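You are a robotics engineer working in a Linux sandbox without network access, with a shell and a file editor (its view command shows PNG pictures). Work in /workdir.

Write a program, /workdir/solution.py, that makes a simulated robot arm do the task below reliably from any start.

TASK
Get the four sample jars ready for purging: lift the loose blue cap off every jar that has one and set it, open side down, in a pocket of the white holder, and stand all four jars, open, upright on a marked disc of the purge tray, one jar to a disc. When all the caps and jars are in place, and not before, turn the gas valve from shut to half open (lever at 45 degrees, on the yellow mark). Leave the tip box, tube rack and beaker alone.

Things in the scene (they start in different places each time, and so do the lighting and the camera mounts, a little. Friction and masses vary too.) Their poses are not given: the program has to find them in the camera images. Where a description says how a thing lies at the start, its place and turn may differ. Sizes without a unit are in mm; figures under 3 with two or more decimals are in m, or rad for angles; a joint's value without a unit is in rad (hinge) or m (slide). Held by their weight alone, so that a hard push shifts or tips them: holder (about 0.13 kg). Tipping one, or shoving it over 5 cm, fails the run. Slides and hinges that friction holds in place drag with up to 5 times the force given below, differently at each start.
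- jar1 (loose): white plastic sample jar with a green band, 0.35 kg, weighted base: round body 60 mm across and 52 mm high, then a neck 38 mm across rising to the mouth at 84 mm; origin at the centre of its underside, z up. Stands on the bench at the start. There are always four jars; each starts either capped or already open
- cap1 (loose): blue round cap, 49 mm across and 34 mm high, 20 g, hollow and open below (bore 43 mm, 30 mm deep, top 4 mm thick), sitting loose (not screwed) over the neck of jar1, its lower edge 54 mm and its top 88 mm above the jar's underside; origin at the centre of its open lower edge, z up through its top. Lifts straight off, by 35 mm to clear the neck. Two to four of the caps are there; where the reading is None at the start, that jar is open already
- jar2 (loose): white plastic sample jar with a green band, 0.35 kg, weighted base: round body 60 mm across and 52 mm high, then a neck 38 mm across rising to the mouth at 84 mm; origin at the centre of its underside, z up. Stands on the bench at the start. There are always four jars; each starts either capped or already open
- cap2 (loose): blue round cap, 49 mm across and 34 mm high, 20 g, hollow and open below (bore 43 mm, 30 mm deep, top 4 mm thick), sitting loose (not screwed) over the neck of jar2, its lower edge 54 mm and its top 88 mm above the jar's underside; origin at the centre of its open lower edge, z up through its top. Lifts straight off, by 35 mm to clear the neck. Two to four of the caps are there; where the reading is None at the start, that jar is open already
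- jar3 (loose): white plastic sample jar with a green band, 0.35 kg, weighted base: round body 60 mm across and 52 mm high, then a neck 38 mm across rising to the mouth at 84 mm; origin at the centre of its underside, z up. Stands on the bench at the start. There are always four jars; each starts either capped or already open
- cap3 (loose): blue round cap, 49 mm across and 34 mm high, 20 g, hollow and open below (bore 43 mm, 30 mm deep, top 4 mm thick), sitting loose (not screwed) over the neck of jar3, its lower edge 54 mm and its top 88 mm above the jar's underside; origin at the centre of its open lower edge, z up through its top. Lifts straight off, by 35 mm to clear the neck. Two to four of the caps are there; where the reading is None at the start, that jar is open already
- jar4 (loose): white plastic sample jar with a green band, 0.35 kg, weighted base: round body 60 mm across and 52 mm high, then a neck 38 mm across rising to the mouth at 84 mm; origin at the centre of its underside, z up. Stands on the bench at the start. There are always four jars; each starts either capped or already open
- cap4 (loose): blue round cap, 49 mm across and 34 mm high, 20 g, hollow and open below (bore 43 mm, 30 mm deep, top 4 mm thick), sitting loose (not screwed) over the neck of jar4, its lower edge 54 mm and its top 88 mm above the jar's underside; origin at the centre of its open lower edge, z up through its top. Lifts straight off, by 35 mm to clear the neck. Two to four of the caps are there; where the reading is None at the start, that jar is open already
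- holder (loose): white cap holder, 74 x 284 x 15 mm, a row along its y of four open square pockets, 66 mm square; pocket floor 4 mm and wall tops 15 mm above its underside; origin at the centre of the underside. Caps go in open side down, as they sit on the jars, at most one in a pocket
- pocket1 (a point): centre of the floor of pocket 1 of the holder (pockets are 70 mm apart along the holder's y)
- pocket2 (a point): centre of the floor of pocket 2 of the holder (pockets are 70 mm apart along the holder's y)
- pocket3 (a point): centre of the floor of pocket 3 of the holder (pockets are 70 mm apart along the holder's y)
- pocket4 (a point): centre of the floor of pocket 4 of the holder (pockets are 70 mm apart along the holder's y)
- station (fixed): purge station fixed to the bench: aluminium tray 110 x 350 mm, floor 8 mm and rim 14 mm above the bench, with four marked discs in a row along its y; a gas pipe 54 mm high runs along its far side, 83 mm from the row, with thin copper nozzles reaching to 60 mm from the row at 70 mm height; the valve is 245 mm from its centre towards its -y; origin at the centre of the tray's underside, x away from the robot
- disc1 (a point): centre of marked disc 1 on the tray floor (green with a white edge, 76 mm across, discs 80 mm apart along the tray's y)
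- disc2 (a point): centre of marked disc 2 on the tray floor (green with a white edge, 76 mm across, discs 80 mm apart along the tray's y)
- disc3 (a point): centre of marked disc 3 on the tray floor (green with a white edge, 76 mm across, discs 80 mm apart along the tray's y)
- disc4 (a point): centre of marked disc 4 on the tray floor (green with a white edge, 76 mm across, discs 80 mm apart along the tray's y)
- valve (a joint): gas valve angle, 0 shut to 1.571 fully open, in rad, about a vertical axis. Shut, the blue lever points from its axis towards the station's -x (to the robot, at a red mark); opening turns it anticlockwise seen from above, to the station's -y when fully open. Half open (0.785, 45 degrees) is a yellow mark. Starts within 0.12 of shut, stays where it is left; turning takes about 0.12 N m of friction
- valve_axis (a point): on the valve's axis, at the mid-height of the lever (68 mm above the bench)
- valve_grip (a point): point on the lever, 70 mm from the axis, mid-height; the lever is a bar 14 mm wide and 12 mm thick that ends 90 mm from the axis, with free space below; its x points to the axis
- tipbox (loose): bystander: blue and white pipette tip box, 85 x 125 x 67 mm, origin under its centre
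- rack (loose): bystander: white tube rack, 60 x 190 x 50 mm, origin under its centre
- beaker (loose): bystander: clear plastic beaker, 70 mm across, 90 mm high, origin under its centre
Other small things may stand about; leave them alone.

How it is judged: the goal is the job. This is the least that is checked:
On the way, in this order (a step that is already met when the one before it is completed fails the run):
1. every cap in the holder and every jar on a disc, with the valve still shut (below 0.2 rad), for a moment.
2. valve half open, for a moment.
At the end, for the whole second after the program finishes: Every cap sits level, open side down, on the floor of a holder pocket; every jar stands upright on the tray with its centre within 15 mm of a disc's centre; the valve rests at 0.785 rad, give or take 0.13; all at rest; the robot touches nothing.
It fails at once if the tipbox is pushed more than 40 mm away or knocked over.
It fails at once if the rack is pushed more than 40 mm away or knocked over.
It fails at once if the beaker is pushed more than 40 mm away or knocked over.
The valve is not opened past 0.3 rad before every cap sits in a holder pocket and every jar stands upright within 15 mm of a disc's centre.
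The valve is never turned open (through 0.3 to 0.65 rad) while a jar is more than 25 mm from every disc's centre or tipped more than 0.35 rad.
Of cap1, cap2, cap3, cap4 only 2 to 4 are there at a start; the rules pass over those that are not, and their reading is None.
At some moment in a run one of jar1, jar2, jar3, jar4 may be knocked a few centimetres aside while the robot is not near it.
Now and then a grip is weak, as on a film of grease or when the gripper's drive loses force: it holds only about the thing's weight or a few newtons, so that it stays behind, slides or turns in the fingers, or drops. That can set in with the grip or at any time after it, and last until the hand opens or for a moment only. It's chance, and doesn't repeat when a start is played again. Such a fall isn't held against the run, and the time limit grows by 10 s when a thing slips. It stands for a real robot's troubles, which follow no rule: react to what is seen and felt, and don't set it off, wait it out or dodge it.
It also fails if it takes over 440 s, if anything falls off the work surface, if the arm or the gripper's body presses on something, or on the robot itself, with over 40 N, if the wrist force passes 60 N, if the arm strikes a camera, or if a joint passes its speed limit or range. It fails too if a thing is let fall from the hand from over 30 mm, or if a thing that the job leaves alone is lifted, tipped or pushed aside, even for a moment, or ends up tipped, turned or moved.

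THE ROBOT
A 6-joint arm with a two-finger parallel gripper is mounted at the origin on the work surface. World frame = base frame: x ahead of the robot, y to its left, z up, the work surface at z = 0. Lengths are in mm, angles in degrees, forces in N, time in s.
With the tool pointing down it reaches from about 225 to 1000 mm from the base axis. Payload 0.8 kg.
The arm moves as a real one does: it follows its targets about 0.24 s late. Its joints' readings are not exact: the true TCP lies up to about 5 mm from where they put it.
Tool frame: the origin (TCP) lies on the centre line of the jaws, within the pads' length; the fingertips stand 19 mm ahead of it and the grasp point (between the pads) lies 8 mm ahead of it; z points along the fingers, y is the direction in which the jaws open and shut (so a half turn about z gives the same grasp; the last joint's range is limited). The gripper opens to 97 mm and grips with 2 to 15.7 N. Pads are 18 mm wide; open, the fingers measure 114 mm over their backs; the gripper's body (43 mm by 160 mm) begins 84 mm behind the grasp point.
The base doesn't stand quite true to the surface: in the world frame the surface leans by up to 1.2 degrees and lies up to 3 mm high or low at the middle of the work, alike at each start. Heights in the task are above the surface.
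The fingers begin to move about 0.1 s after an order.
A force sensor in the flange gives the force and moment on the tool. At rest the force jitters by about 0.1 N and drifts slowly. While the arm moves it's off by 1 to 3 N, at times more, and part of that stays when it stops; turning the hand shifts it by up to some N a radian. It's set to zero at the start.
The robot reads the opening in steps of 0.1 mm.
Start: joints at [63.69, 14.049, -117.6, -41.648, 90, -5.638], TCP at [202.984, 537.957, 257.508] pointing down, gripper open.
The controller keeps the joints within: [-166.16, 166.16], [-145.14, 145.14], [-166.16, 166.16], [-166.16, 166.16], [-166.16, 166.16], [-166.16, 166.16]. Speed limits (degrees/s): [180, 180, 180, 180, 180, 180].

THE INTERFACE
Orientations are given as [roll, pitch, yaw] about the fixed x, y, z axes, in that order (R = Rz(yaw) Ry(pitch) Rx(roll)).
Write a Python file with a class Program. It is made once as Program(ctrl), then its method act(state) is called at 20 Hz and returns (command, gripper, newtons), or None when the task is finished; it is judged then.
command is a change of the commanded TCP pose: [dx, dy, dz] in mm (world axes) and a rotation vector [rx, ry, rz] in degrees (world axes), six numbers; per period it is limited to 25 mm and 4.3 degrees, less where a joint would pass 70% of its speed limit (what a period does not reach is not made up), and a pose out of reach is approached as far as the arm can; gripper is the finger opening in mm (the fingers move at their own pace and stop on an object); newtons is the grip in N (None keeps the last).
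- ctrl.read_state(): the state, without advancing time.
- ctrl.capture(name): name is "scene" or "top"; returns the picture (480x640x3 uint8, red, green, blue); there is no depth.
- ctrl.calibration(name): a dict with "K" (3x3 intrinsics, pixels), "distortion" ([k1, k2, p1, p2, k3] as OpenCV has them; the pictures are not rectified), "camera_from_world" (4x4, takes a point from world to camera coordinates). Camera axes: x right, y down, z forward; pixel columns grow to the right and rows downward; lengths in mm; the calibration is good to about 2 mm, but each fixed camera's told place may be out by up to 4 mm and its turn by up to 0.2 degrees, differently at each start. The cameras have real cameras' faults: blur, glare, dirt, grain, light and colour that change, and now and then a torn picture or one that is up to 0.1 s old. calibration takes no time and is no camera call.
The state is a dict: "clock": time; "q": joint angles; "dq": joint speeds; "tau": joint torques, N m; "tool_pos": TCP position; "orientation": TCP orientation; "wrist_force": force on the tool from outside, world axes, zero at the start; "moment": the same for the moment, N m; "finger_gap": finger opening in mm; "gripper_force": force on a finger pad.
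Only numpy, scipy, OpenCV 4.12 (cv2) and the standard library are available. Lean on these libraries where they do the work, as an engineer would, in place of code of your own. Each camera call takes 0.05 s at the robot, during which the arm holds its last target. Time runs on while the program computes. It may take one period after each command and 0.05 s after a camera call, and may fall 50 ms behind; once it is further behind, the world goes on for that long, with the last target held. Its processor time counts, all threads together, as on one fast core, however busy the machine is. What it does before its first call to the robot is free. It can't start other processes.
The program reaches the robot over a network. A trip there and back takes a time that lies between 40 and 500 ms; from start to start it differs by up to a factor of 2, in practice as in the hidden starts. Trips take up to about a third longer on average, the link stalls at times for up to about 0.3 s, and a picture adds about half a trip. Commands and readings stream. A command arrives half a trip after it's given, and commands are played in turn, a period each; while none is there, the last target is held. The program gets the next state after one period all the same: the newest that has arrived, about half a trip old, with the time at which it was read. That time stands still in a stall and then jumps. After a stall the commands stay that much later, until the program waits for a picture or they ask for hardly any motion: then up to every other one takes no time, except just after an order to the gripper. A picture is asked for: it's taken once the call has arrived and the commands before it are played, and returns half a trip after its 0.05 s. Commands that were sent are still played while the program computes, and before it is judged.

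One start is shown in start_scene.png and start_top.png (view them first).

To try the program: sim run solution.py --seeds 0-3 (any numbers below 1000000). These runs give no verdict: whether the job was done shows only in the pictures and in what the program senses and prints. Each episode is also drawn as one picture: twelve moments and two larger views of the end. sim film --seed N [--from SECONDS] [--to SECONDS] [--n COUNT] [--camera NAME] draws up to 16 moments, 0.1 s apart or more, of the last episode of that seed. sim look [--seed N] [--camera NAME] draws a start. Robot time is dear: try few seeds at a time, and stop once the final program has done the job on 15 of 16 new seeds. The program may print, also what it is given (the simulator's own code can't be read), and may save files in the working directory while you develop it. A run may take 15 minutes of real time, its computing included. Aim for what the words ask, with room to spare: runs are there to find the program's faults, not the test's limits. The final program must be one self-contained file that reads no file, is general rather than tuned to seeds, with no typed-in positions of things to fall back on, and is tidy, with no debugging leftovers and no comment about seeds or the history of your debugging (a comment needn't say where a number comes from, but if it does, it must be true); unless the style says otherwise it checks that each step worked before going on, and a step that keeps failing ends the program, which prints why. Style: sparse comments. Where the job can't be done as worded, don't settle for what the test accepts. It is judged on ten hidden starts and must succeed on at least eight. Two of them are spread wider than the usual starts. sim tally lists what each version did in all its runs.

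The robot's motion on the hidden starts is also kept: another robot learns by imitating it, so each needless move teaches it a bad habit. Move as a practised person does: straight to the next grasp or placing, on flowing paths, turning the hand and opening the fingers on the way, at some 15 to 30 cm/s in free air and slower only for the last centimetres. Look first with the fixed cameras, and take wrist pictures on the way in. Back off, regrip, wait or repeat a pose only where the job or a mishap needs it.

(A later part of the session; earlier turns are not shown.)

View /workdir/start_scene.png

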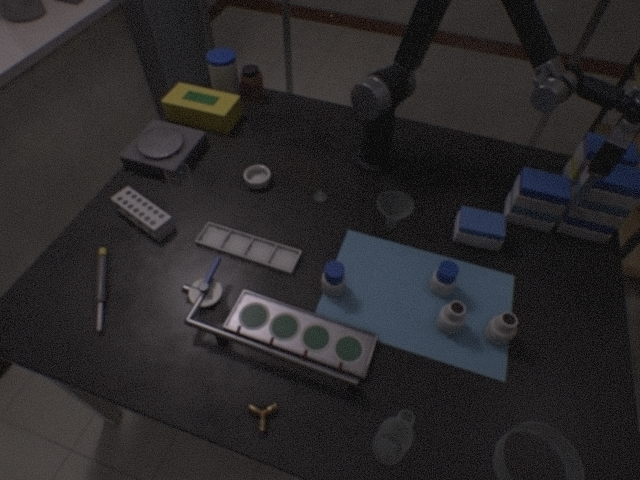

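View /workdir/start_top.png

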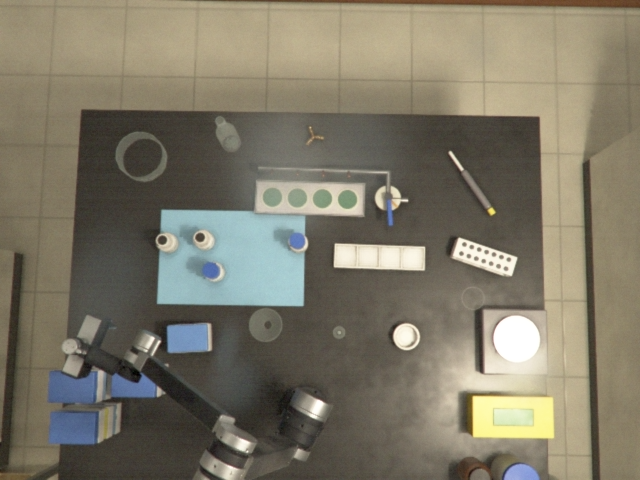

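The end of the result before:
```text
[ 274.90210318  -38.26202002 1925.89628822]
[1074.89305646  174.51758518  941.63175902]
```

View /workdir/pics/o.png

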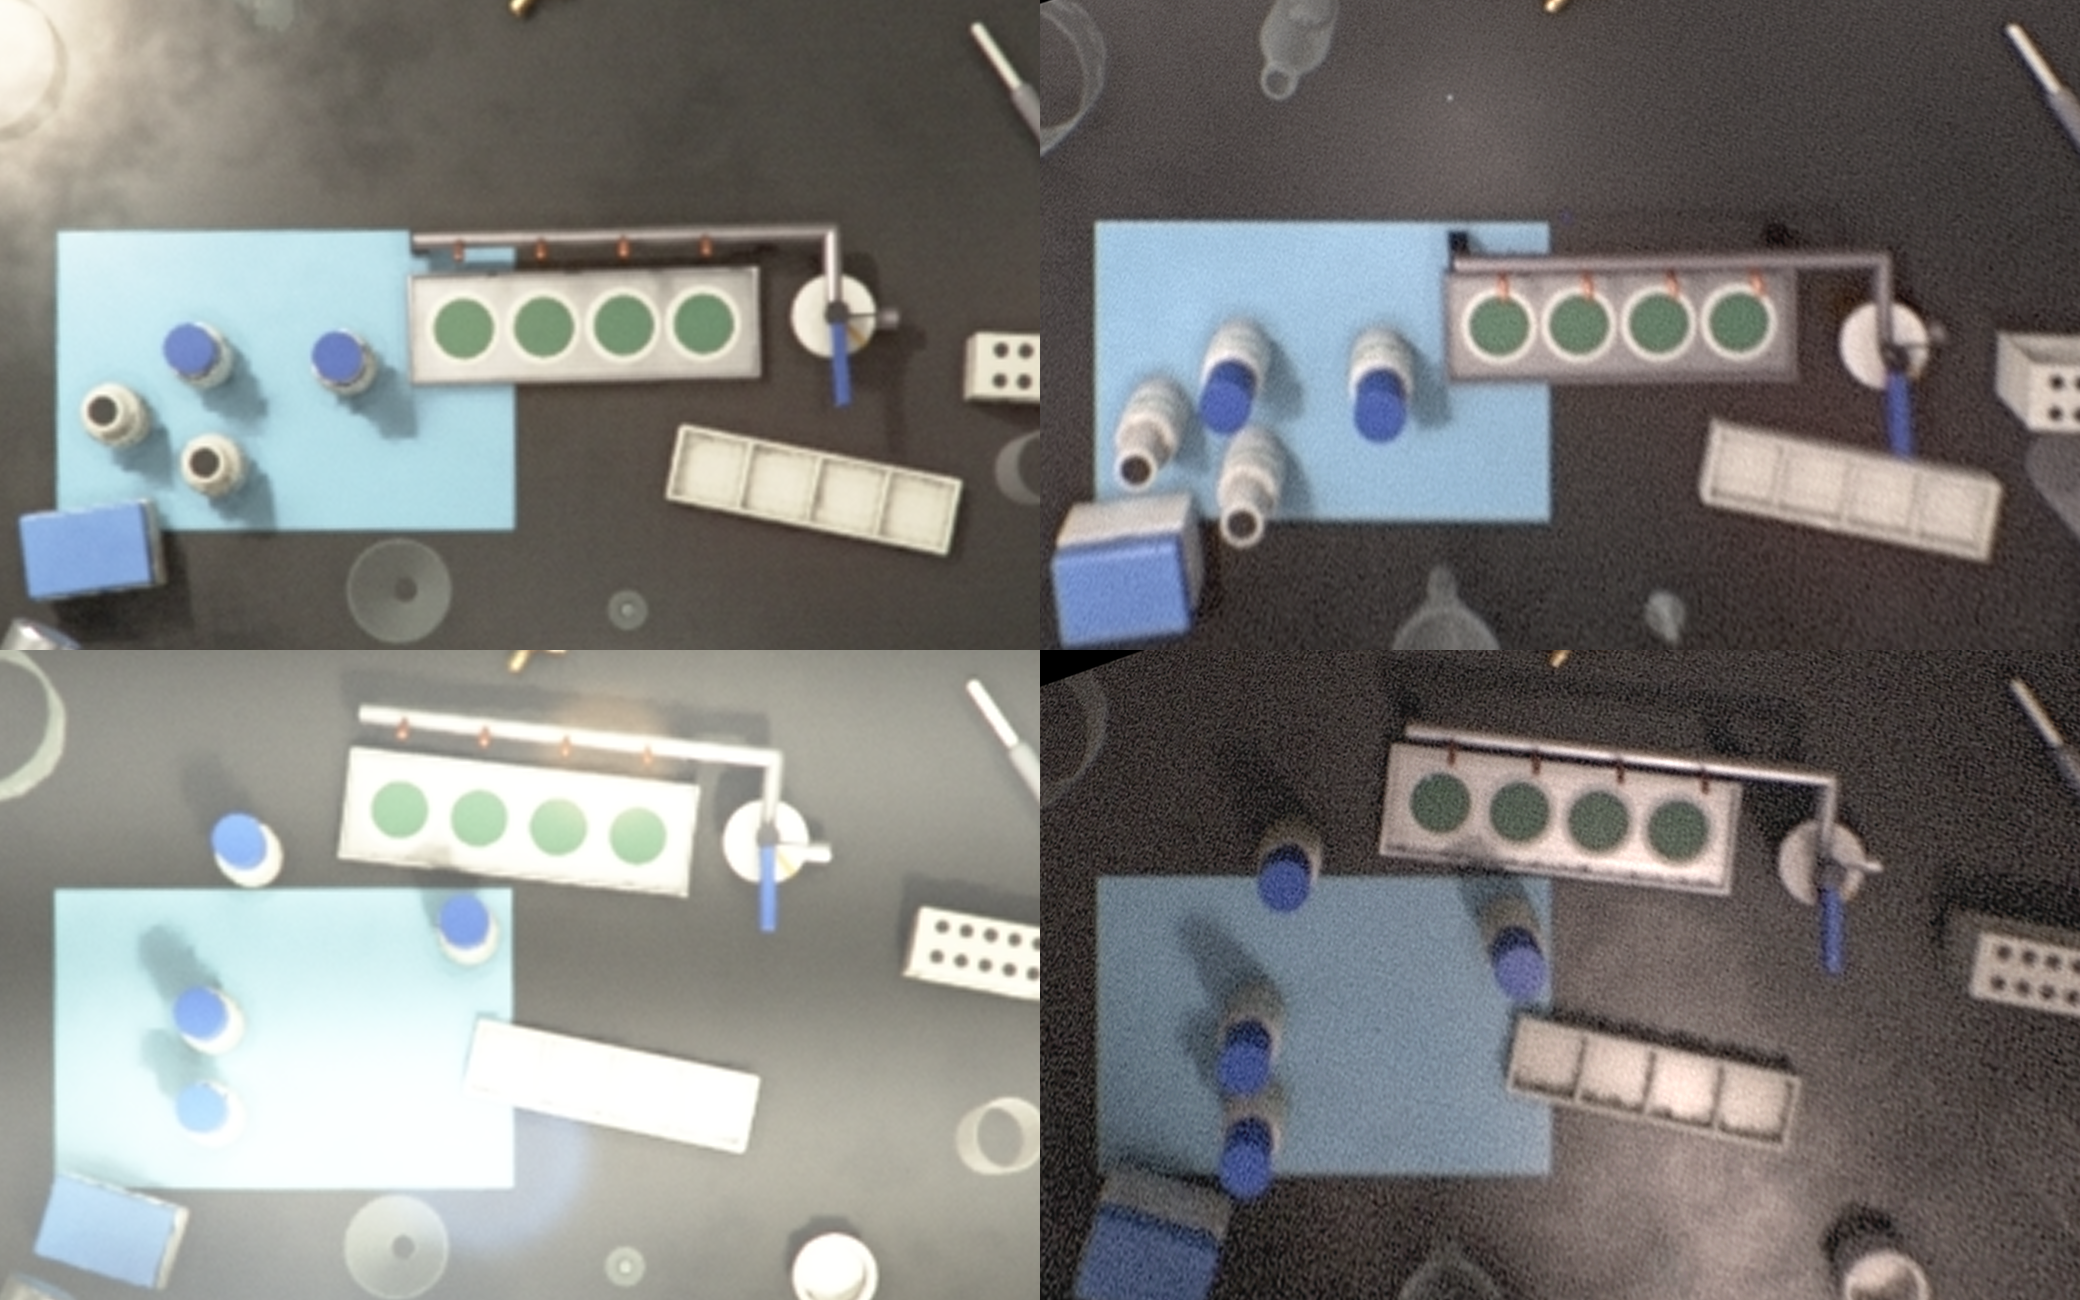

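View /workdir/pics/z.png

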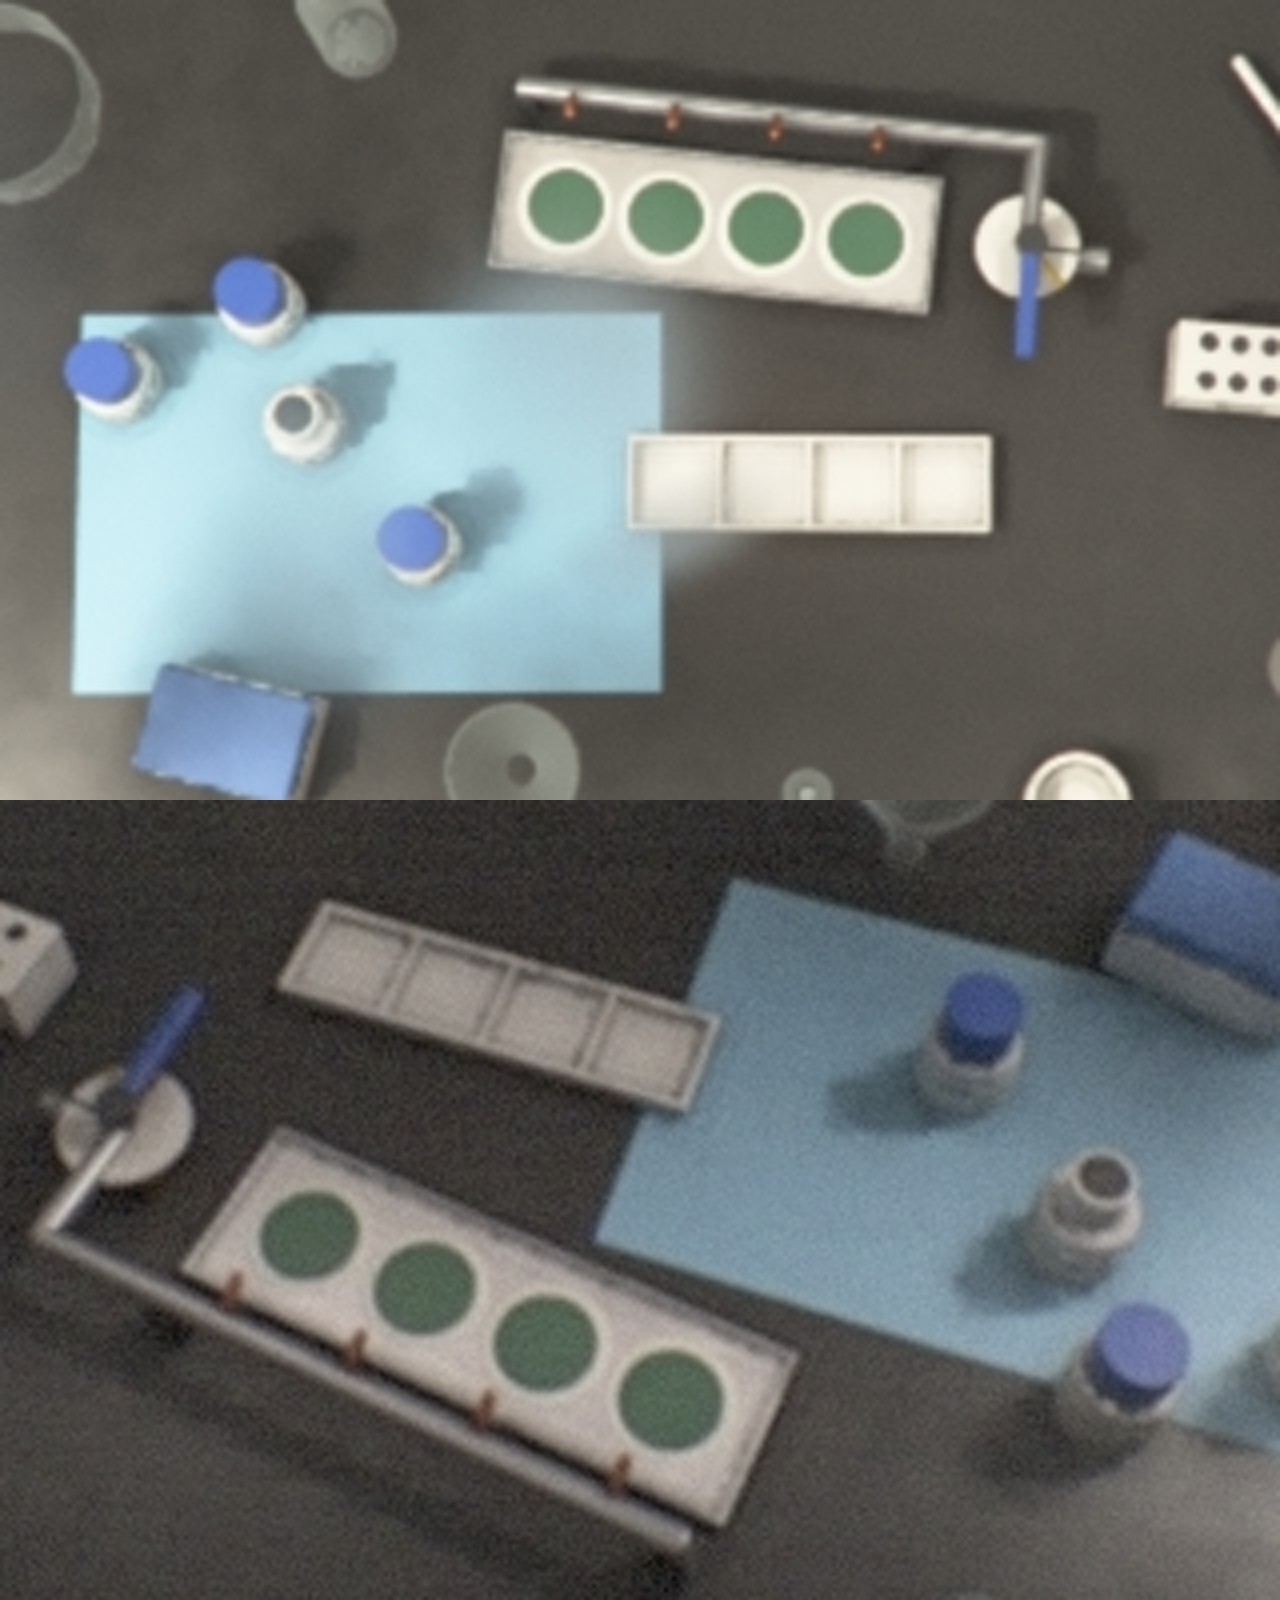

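```bash
cd /workdir; mkdir -p exp; cat > exp1.py <<'E'
import numpy as np, cv2, pickle
from scipy.spatial.transform import Rotation as R
class Program:
    def __init__(s, ctrl):
        s.c=ctrl; s.g=None; s.log=[]; s.pics=[]; s.grip=97
    def act(s, st):
        s.st=st
        if s.g is None:
            s.p=np.array(st['tool_pos']); s.r=R.from_euler('xyz',st['orientation'],degrees=True); s.g=s.run()
        try: p,r=next(s.g)
        except StopIteration:
            pickle.dump((s.log,s.pics,{n:s.c.calibration(n) for n in('top','scene')}),open('exp/e%d.pkl'%int(abs(s.c.calibration('top')['camera_from_world'][0,3])*100),'wb')); return None
        c=np.r_[p-s.p,(r*s.r.inv()).as_rotvec(degrees=True)]; s.p=p.copy(); s.r=r
        s.log.append((st,p.copy(),s.grip))
        return c,s.grip,15
    def move(s,p,yaw,v=300):
        p=np.array(p,float);p0=s.p.copy();r0=s.r
        w=(R.from_euler('xyz',[180,0,yaw],degrees=True)*r0.inv()).as_rotvec()
        n=int(max(np.linalg.norm(p-p0)/v,np.linalg.norm(w)/1.0,.3)*1.5*20)+1
        for i in range(1,n+1):
            u=i/n;u=u*u*(3-2*u); yield p0+u*(p-p0),R.from_rotvec(u*w)*r0
    def wait(s,n):
        for _ in range(n): yield s.p,s.r
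    def pic(s):
        yield from s.wait(12)
        s.pics.append((s.st,s.c.capture('top'),s.c.capture('scene')))
    def run(s):
        yield from s.move([450,300,260],0)
        yield from s.move([480,250,135],0)
        yield from s.pic()
        s.grip=0
        yield from s.wait(30)
        s.grip=70
        yield from s.move([480,250,135],90)
        yield from s.pic()
        s.grip=0
        for xy in ([760,350],[720,-390],[310,-30]):
            yield from s.move([*xy,150],0)
            yield from s.move([*xy,32],0)
            yield from s.wait(14)
            f0=s.st['wrist_force'].copy()
            for i in range(120):
                yield s.p-[0,0,.25],s.r
                if s.st['wrist_force'][2]-f0[2]>3: break
            print(xy,'touch',s.st['tool_pos'].round(2),s.p.round(2),(s.st['wrist_force']-f0).round(1))
            yield from s.wait(14)
            print('   rest',s.st['tool_pos'].round(2),s.p.round(2),(s.st['wrist_force']-f0).round(1))
            if xy[0]==310: yield from s.pic()
            yield from s.move([*xy,150],0)
E
sim run exp1.py --seeds 3,11 ; ls exp pics
```

```text
seed 3: ran (43.07 s)
  peaks (forces smoothed over 0.04 s; joint_speed as a share of its limit): {'wrist_N': 46.89, 'joint_speed': 0.54}
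  printed:
    [760, 350] touch [760.3  350.29  14.46] [760. 350.   9.] [-1.9 -1.8  3.4]
       rest [760.45 350.35  14.36] [760. 350.   9.] [-17.4  -7.8  20.4]
    [720, -390] touch [ 719.59 -389.17   19.71] [ 720.  -390.    15.5] [-2.9  0.8  4.2]
       rest [ 719.66 -389.21   19.59] [ 720.  -390.    15.5] [-17.4   9.6  21. ]
    [310, -30] touch [310.22 -29.47  17.43] [310.   -30.    12.75] [-2.5  0.6  6.7]
       rest [310.11 -29.45  17.31] [310.   -30.    12.75] [-12.7   3.   43.8]
seed 11: ran (40.78 s)
  peaks (forces smoothed over 0.04 s; joint_speed as a share of its limit): {'wrist_N': 38.58, 'joint_speed': 0.55}
  printed:
    [760, 350] touch [760.29 350.32  14.46] [760.   350.    10.25] [-2.5 -1.4  3.4]
       rest [760.35 350.34  14.36] [760.   350.    10.25] [-16.8  -7.2  18.9]
    [720, -390] touch [ 719.6  -389.18   19.71] [ 720.  -390.    16.5] [-2.9  1.5  3.7]
       rest [ 719.65 -389.21   19.62] [ 720.  -390.    16.5] [-13.2   7.7  14.7]
    [310, -30] touch [310.22 -29.47  17.44] [310.   -30.    13.75] [-0.8  0.5  3.1]
       rest [310.15 -29.45  17.33] [310.   -30.    13.75] [-11.7   3.7  35.7]
seed 3 drawn, picture: /workdir/pics/film_22_3.png
seed 11 drawn, picture: /workdir/pics/film_22_11.png
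2 run
exp:
e3054.pkl
e3975.pkl

pics:
film_22_11.png
film_22_3.png
look_1.png
o.png
scene0.png
scene1.png
scene2.png
scene3.png
top0.png
top1.png
top2.png
top3.png
z.png
```

```bash
cd /workdir; cat > v3.py <<'E'
import pickle,cv2,numpy as np
np.set_printoptions(precision=1,suppress=True,linewidth=200)
log,pics,cal=pickle.load(open('exp/e3975.pkl','rb'))
rows=[]
for st,t,s in pics:
    r=[]
    for n,im in(('top',t),('scene',s)):
        T=cal[n]['camera_from_world'];u=cal[n]['K']@(T[:3,:3]@st['tool_pos']+T[:3,3]);u=u[:2]/u[2]
        c=cv2.getRectSubPix(im,(200,200),tuple(u));c=np.clip(c*(240/np.percentile(c,99.5)),0,255).astype(np.uint8)
        c=cv2.resize(c,None,fx=3.5,fy=3.5,interpolation=cv2.INTER_CUBIC);cv2.circle(c,(350,350),3,(255,0,0));r.append(c)
    rows.append(np.vstack(r))
cv2.imwrite('pics/o.png',np.hstack(rows)[...,::-1])
for i,(st,p,g) in enumerate(log[:130]):
    print(i,round(st['clock'],2),p,st['tool_pos'],st['wrist_force'],g,round(st['finger_gap'],1),round(st['gripper_force'],1))
E
python3 v3.py
```

View /workdir/pics/o.png

View /workdir/pics/film_22_3.png

```text
0 0.0 [203.3 537.  256.7] [202.8 537.5 256.7] [0. 0. 0.] 97 96.6 0.0
1 0.0 [204.9 535.5 256.8] [202.8 537.5 256.7] [0. 0. 0.] 97 96.6 0.0
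2 0.0 [207.4 533.1 256.8] [202.8 537.5 256.7] [0. 0. 0.] 97 96.6 0.0
3 0.0 [210.8 529.8 256.8] [202.8 537.5 256.7] [0. 0. 0.] 97 96.6 0.0
4 0.0 [215.1 525.7 256.9] [202.8 537.5 256.7] [0. 0. 0.] 97 96.6 0.0
5 0.05 [220.2 520.8 257. ] [202.8 537.5 256.7] [ 0.  -0.1  0.2] 97 96.6 0.0
6 0.1 [226.  515.2 257. ] [202.8 537.5 256.7] [-0.1 -0.  -0.1] 97 96.6 0.0
7 0.12 [232.4 509.  257.1] [202.8 537.5 256.7] [-0.  -0.  -0.1] 97 96.6 0.0
8 0.17 [239.5 502.2 257.2] [202.8 537.5 256.7] [-0.2  0.1  0. ] 97 96.6 0.0
9 0.23 [247.2 494.9 257.3] [202.8 537.5 256.7] [-0.2 -0.3 -0.2] 97 96.6 0.0
10 0.28 [255.3 487.  257.4] [202.8 537.5 256.7] [-0.1 -0.1 -0.1] 97 96.6 0.0
11 0.33 [263.9 478.8 257.5] [202.8 537.5 256.7] [-0.1  0.   0.1] 97 96.6 0.0
12 0.39 [272.9 470.2 257.7] [202.8 537.5 256.7] [-0.  -0.   0.1] 97 96.6 0.0
13 0.44 [282.2 461.2 257.8] [202.8 537.5 256.7] [-0.1  0.3 -0. ] 97 96.6 0.0
14 0.49 [291.7 452.1 257.9] [203.6 537.2 256.9] [-0.4 -0.9 -0.2] 97 96.6 0.0
15 0.54 [301.5 442.7 258. ] [205.4 536.3 257.6] [-0.2  0.4 -0. ] 97 96.6 0.0
16 0.59 [311.4 433.2 258.2] [208.1 534.1 258. ] [-0.7  0.4 -0.6] 97 96.6 0.0
17 0.64 [321.4 423.6 258.3] [211.1 531.1 258.1] [ 0.1  0.3 -0.1] 97 96.6 0.0
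18 0.69 [331.4 413.9 258.4] [214.3 527.8 258.1] [-0.2 -0.3 -0.3] 97 96.6 0.0
19 0.74 [341.4 404.4 258.6] [218.1 524.  258. ] [-0.2  0.3 -0.3] 97 96.6 0.0
20 0.8 [351.3 394.8 258.7] [223.4 518.8 258. ] [-0.3  0.3 -1.2] 97 96.6 0.0
21 0.85 [361.  385.5 258.8] [228.9 513.5 258. ] [-0.4  1.2 -1.2] 97 96.6 0.0
22 0.88 [370.6 376.3 258.9] [233.  509.6 258. ] [-0.1  0.5 -0.5] 97 96.6 0.0
23 0.92 [379.9 367.4 259.1] [237.4 505.5 258.1] [-0.3  0.8 -1. ] 97 96.6 0.0
24 0.97 [388.9 358.7 259.2] [244.5 498.8 258.2] [-0.5  0.2 -0.9] 97 96.6 0.0
25 1.02 [397.4 350.5 259.3] [253.1 490.6 258.4] [ 0.1  0.1 -0.4] 97 96.6 0.0
26 1.07 [405.6 342.7 259.4] [259.9 484.  258.5] [-0.3 -0.1 -1. ] 97 96.6 0.0
27 1.12 [413.2 335.3 259.5] [266.8 477.5 258.6] [ 0.2 -0.3 -1.5] 97 96.6 0.0
28 1.18 [420.3 328.5 259.6] [275.6 469.1 258.7] [-0.1 -1.  -0.8] 97 96.6 0.0
29 1.23 [426.8 322.3 259.7] [283.8 461.3 258.8] [-0.3  0.3  0.1] 97 96.6 0.0
30 1.26 [432.6 316.7 259.8] [288.1 457.2 258.9] [ 0.  -1.1 -0.8] 97 96.6 0.0
31 1.28 [437.7 311.8 259.8] [292.5 453.  259. ] [ 0.4 -0.7 -0.9] 97 96.6 0.0
32 1.33 [442.  307.7 259.9] [301.7 444.3 259.1] [-0.  -0.9 -0.1] 97 96.6 0.0
33 1.38 [445.4 304.4 259.9] [311.1 435.3 259.2] [-0.3 -1.1  0.3] 97 96.6 0.0
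34 1.47 [447.9 302.  260. ] [327.2 420.  259.5] [ 0.7 -0.9 -0.6] 97 96.6 0.0
35 1.54 [449.5 300.5 260. ] [341.8 406.  259.7] [ 0.1 -2.5 -1.6] 97 96.6 0.0
36 1.59 [450. 300. 260.] [351.5 396.7 259.8] [-0.3 -2.2  0.5] 97 96.6 0.0
37 1.64 [450.4 299.3 258.2] [361.  387.5 260. ] [-0.3 -1.  -0.4] 97 96.6 0.0
38 1.69 [451.7 297.2 253.1] [370.4 378.6 260.1] [ 1.5 -0.3  0.5] 97 96.6 0.0
39 1.74 [453.5 294.1 245.2] [379.3 369.6 260.1] [ 1.3 -2.4  0.1] 97 96.6 0.0
40 1.8 [455.9 290.1 235.2] [388.9 359.4 260.1] [ 0.6 -1.8 -0.7] 97 96.6 0.0
41 1.85 [458.7 285.4 223.6] [396.6 350.9 260.1] [ 0.4 -2.4 -0.3] 97 96.6 0.0
42 1.89 [461.8 280.3 210.8] [402.6 344.1 260.1] [ 0.8 -1.9 -1.7] 97 96.6 0.0
43 1.93 [465.  275.  197.5] [408.1 337.6 260.1] [ 0.5 -2.5 -0.6] 97 96.6 0.0
44 1.98 [468.2 269.7 184.2] [414.4 330.4 260.5] [ 0.8 -1.7 -0.8] 97 96.6 0.0
45 2.04 [471.3 264.6 171.4] [421.7 323.1 261.6] [-0.5 -2.  -0.2] 97 96.6 0.0
46 2.09 [474.1 259.9 159.8] [427.3 317.7 262.1] [-0.1 -2.2 -0.3] 97 96.6 0.0
47 2.14 [476.5 255.9 149.8] [432.6 313.2 262.3] [-0.2 -2.1 -0.2] 97 96.6 0.0
48 2.18 [478.3 252.8 141.9] [436.6 310.1 262.2] [ 0.3 -1.8 -0.8] 97 96.6 0.0
49 2.23 [479.6 250.7 136.8] [440.6 307.  262. ] [ 0.2 -1.6 -0. ] 97 96.6 0.0
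50 2.27 [480. 250. 135.] [443.3 305.1 261.7] [ 0.8 -1.7 -0.5] 97 96.6 0.0
51 2.31 [480. 250. 135.] [444.9 303.8 261.2] [ 0.6 -1.9 -0.6] 97 96.6 0.0
52 2.36 [480. 250. 135.] [446.6 301.9 259.6] [-0.  -1.7 -1.2] 97 96.6 0.0
53 2.45 [480. 250. 135.] [452.9 299.7 256. ] [ 0.2 -1.6  0.3] 97 96.6 0.0
54 2.5 [480. 250. 135.] [456.3 297.7 251.2] [ 0.2 -1.8  0.5] 97 96.6 0.0
55 2.54 [480. 250. 135.] [458.6 295.1 245. ] [-0.1 -1.8  0.7] 97 96.6 0.0
56 2.59 [480. 250. 135.] [461.2 291.3 235.6] [ 0.5 -1.7 -1.2] 97 96.6 0.0
57 2.64 [480. 250. 135.] [464.  287.1 224.8] [ 1.4 -0.8 -1.3] 97 96.6 0.0
58 2.69 [480. 250. 135.] [466.9 282.4 213.1] [ 0.9 -1.9 -1.2] 97 96.6 0.0
59 2.74 [480. 250. 135.] [469.8 277.7 200.9] [ 0.7 -1.3 -0.3] 97 96.6 0.0
60 2.77 [480. 250. 135.] [471.7 274.4 192.8] [ 1.  -2.1 -0.1] 97 96.6 0.0
61 2.81 [480. 250. 135.] [473.6 271.3 184.9] [ 0.6 -2.  -0.8] 97 96.6 0.0
62 2.86 [480. 250. 135.] [476.  266.8 173.6] [ 0.5 -2.2 -0.7] 97 96.6 0.0
63 2.94 [480. 250. 135.] [479.1 260.3 157.8] [ 0.  -2.  -1.6] 0 96.6 0.0
64 4.42 [480. 250. 135.] [480.2 250.4 135.8] [-0.2 -1.4 -0.4] 0 96.6 0.0
65 4.47 [480. 250. 135.] [480.2 250.4 135.8] [-0.1 -1.4 -0.4] 0 96.6 0.0
66 4.53 [480. 250. 135.] [480.2 250.4 135.8] [-0.1 -1.8 -0.1] 0 96.6 0.0
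67 4.59 [480. 250. 135.] [480.2 250.4 135.8] [-0.  -1.6 -0.3] 0 96.6 0.0
68 4.64 [480. 250. 135.] [480.2 250.4 135.8] [-0.3 -1.6 -0.5] 0 96.6 0.0
69 4.68 [480. 250. 135.] [480.2 250.4 135.8] [-0.  -1.4 -0.4] 0 96.6 0.0
70 4.73 [480. 250. 135.] [480.2 250.4 135.8] [-0.3 -1.5 -0.4] 0 96.6 0.0
71 4.78 [480. 250. 135.] [480.2 250.4 135.8] [ 0.  -1.7 -0.4] 0 96.6 0.0
72 4.81 [480. 250. 135.] [480.2 250.4 135.8] [-0.  -1.5 -0.3] 0 96.6 0.0
73 4.86 [480. 250. 135.] [480.2 250.4 135.8] [-0.2 -1.5 -0.3] 0 96.6 0.0
74 4.91 [480. 250. 135.] [480.2 250.4 135.8] [-0.3 -1.4 -0.5] 0 96.6 0.0
75 4.96 [480. 250. 135.] [480.2 250.4 135.8] [-0.2 -1.6 -0.4] 0 94.9 0.0
76 5.01 [480. 250. 135.] [480.2 250.4 135.8] [-0.3 -1.6 -0.4] 0 89.5 0.0
77 5.05 [480. 250. 135.] [480.2 250.4 135.8] [-0.2 -1.5 -0.5] 0 84.0 0.0
78 5.09 [480. 250. 135.] [480.2 250.4 135.8] [-0.1 -1.5 -0.3] 0 78.1 0.0
79 5.14 [480. 250. 135.] [480.2 250.4 135.8] [-0.2 -1.5 -0.4] 0 70.9 0.0
80 5.25 [480. 250. 135.] [480.2 250.4 135.8] [-0.3 -1.4 -0.5] 0 54.8 0.0
81 5.3 [480. 250. 135.] [480.2 250.4 135.8] [-0.3 -1.5 -0.5] 0 47.5 0.0
82 5.34 [480. 250. 135.] [480.2 250.4 135.8] [-0.3 -1.4 -0.6] 0 41.3 0.0
83 5.39 [480. 250. 135.] [480.2 250.4 135.8] [-0.3 -1.5 -0.5] 0 34.0 0.0
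84 5.44 [480. 250. 135.] [480.2 250.4 135.8] [-0.2 -1.4 -0.3] 0 26.5 0.0
85 5.49 [480. 250. 135.] [480.2 250.4 135.8] [-0.1 -1.5 -0.7] 0 19.2 0.0
86 5.54 [480. 250. 135.] [480.2 250.4 135.8] [-0.1 -1.6 -0.5] 0 11.7 0.0
87 5.57 [480. 250. 135.] [480.2 250.4 135.8] [-0.2 -1.4 -0.5] 0 8.0 0.0
88 5.62 [480. 250. 135.] [480.2 250.4 135.8] [-0.1 -1.5 -0.6] 0 2.8 0.0
89 5.67 [480. 250. 135.] [480.2 250.4 135.8] [-0.2 -1.6 -0.2] 0 1.0 0.0
90 5.72 [480. 250. 135.] [480.2 250.4 135.8] [ 0.1 -1.9 -0.3] 0 0.4 0.0
91 5.78 [480. 250. 135.] [480.2 250.4 135.8] [ 0.2 -1.5 -0.6] 0 0.4 0.0
92 5.84 [480. 250. 135.] [480.2 250.4 135.8] [-0.  -1.7 -0.5] 0 0.4 0.0
93 5.89 [480. 250. 135.] [480.2 250.4 135.8] [-0.1 -1.3 -0.5] 70 0.4 0.0
94 5.94 [480. 250. 135.] [480.2 250.4 135.8] [ 0.  -1.4 -0.6] 70 0.4 0.0
95 5.98 [480. 250. 135.] [480.2 250.4 135.8] [-0.1 -1.3 -0.2] 70 0.4 0.0
96 6.03 [480. 250. 135.] [480.2 250.4 135.8] [-0.  -1.4 -0.3] 70 0.4 0.0
97 6.08 [480. 250. 135.] [480.2 250.4 135.8] [-0.2 -1.5 -0.6] 70 0.4 0.0
98 6.13 [480. 250. 135.] [480.2 250.4 135.8] [-0.  -1.3 -0.3] 70 0.4 0.0
99 6.18 [480. 250. 135.] [480.2 250.4 135.8] [ 0.  -1.4 -0.4] 70 0.4 0.0
100 6.23 [480. 250. 135.] [480.2 250.4 135.8] [-0.2 -1.6 -0.4] 70 0.4 0.0
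101 6.28 [480. 250. 135.] [480.2 250.4 135.8] [ 0.1 -1.5 -0.5] 70 0.4 0.0
102 6.35 [480. 250. 135.] [480.2 250.4 135.8] [-0.  -1.3 -0.6] 70 0.4 0.0
103 6.4 [480. 250. 135.] [480.2 250.4 135.8] [ 0.1 -1.5 -0.4] 70 0.4 0.0
104 6.44 [480. 250. 135.] [480.2 250.4 135.8] [ 0.  -1.4 -0.4] 70 0.4 0.0
105 6.49 [480. 250. 135.] [480.2 250.4 135.8] [ 0.  -1.5 -0.4] 70 1.0 0.0
106 6.54 [480. 250. 135.] [480.2 250.4 135.8] [-0.1 -1.4 -0.3] 70 5.5 0.0
107 6.58 [480. 250. 135.] [480.2 250.4 135.8] [ 0.  -1.2 -0.2] 70 9.6 0.0
108 6.62 [480. 250. 135.] [480.2 250.4 135.8] [ 0.3 -1.2  0.1] 70 15.4 0.0
109 6.67 [480. 250. 135.] [480.2 250.4 135.8] [ 0.4 -1.3  0.2] 70 22.6 0.0
110 6.74 [480. 250. 135.] [480.2 250.4 135.8] [ 0.2 -1.5 -0.2] 70 33.6 0.0
111 6.79 [480. 250. 135.] [480.2 250.4 135.8] [ 0.2 -1.3 -0.6] 70 40.9 0.0
112 6.83 [480. 250. 135.] [480.2 250.4 135.8] [-0.2 -1.8 -0.8] 70 45.8 0.0
113 6.86 [480. 250. 135.] [480.2 250.4 135.8] [-0.  -1.2 -0.8] 70 50.8 0.0
114 6.91 [480. 250. 135.] [480.2 250.4 135.8] [ 0.4 -1.6 -0.4] 70 58.2 0.0
115 6.96 [480. 250. 135.] [480.2 250.4 135.8] [ 0.1 -1.2 -0.5] 70 65.1 0.0
116 7.01 [480. 250. 135.] [480.2 250.4 135.8] [ 0.5 -1.8 -0.5] 70 68.2 0.0
117 7.06 [480. 250. 135.] [480.2 250.4 135.8] [ 0.7 -1.7 -0.2] 70 69.4 0.0
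118 7.12 [480. 250. 135.] [480.2 250.4 135.8] [ 0.8 -1.4 -0.9] 70 69.8 0.0
119 7.17 [480. 250. 135.] [480.2 250.4 135.8] [ 0.3 -1.6 -0.6] 70 69.9 0.0
120 7.22 [480. 250. 135.] [480.2 250.4 135.8] [ 0.8 -1.4 -1.1] 70 69.9 0.0
121 7.27 [480. 250. 135.] [480.2 250.4 135.8] [ 0.  -1.4 -0.6] 70 69.9 0.0
122 7.32 [480. 250. 135.] [480.2 250.4 135.8] [-0.1 -1.2 -0.6] 70 69.9 0.0
123 7.32 [480. 250. 135.] [480.2 250.4 135.8] [-0.1 -1.2 -0.6] 70 69.9 0.0
124 7.4 [480. 250. 135.] [480.2 250.4 135.8] [ 0.2 -0.9 -0.8] 70 69.9 0.0
125 7.45 [480. 250. 135.] [480.2 250.4 135.8] [-0.  -0.8 -0.3] 70 69.9 0.0
126 7.53 [480. 250. 135.] [480.2 250.4 135.8] [ 1.3 -1.2 -0.4] 70 69.9 0.0
127 7.58 [480. 250. 135.] [480.2 250.4 135.8] [ 0.4 -1.4 -0.5] 70 69.9 0.0
128 7.58 [480. 250. 135.] [480.2 250.4 135.8] [ 0.4 -1.4 -0.5] 70 69.9 0.0
129 7.6 [480. 250. 135.] [480.2 250.4 135.8] [ 0.2 -1.1 -0.1] 70 69.9 0.0
```

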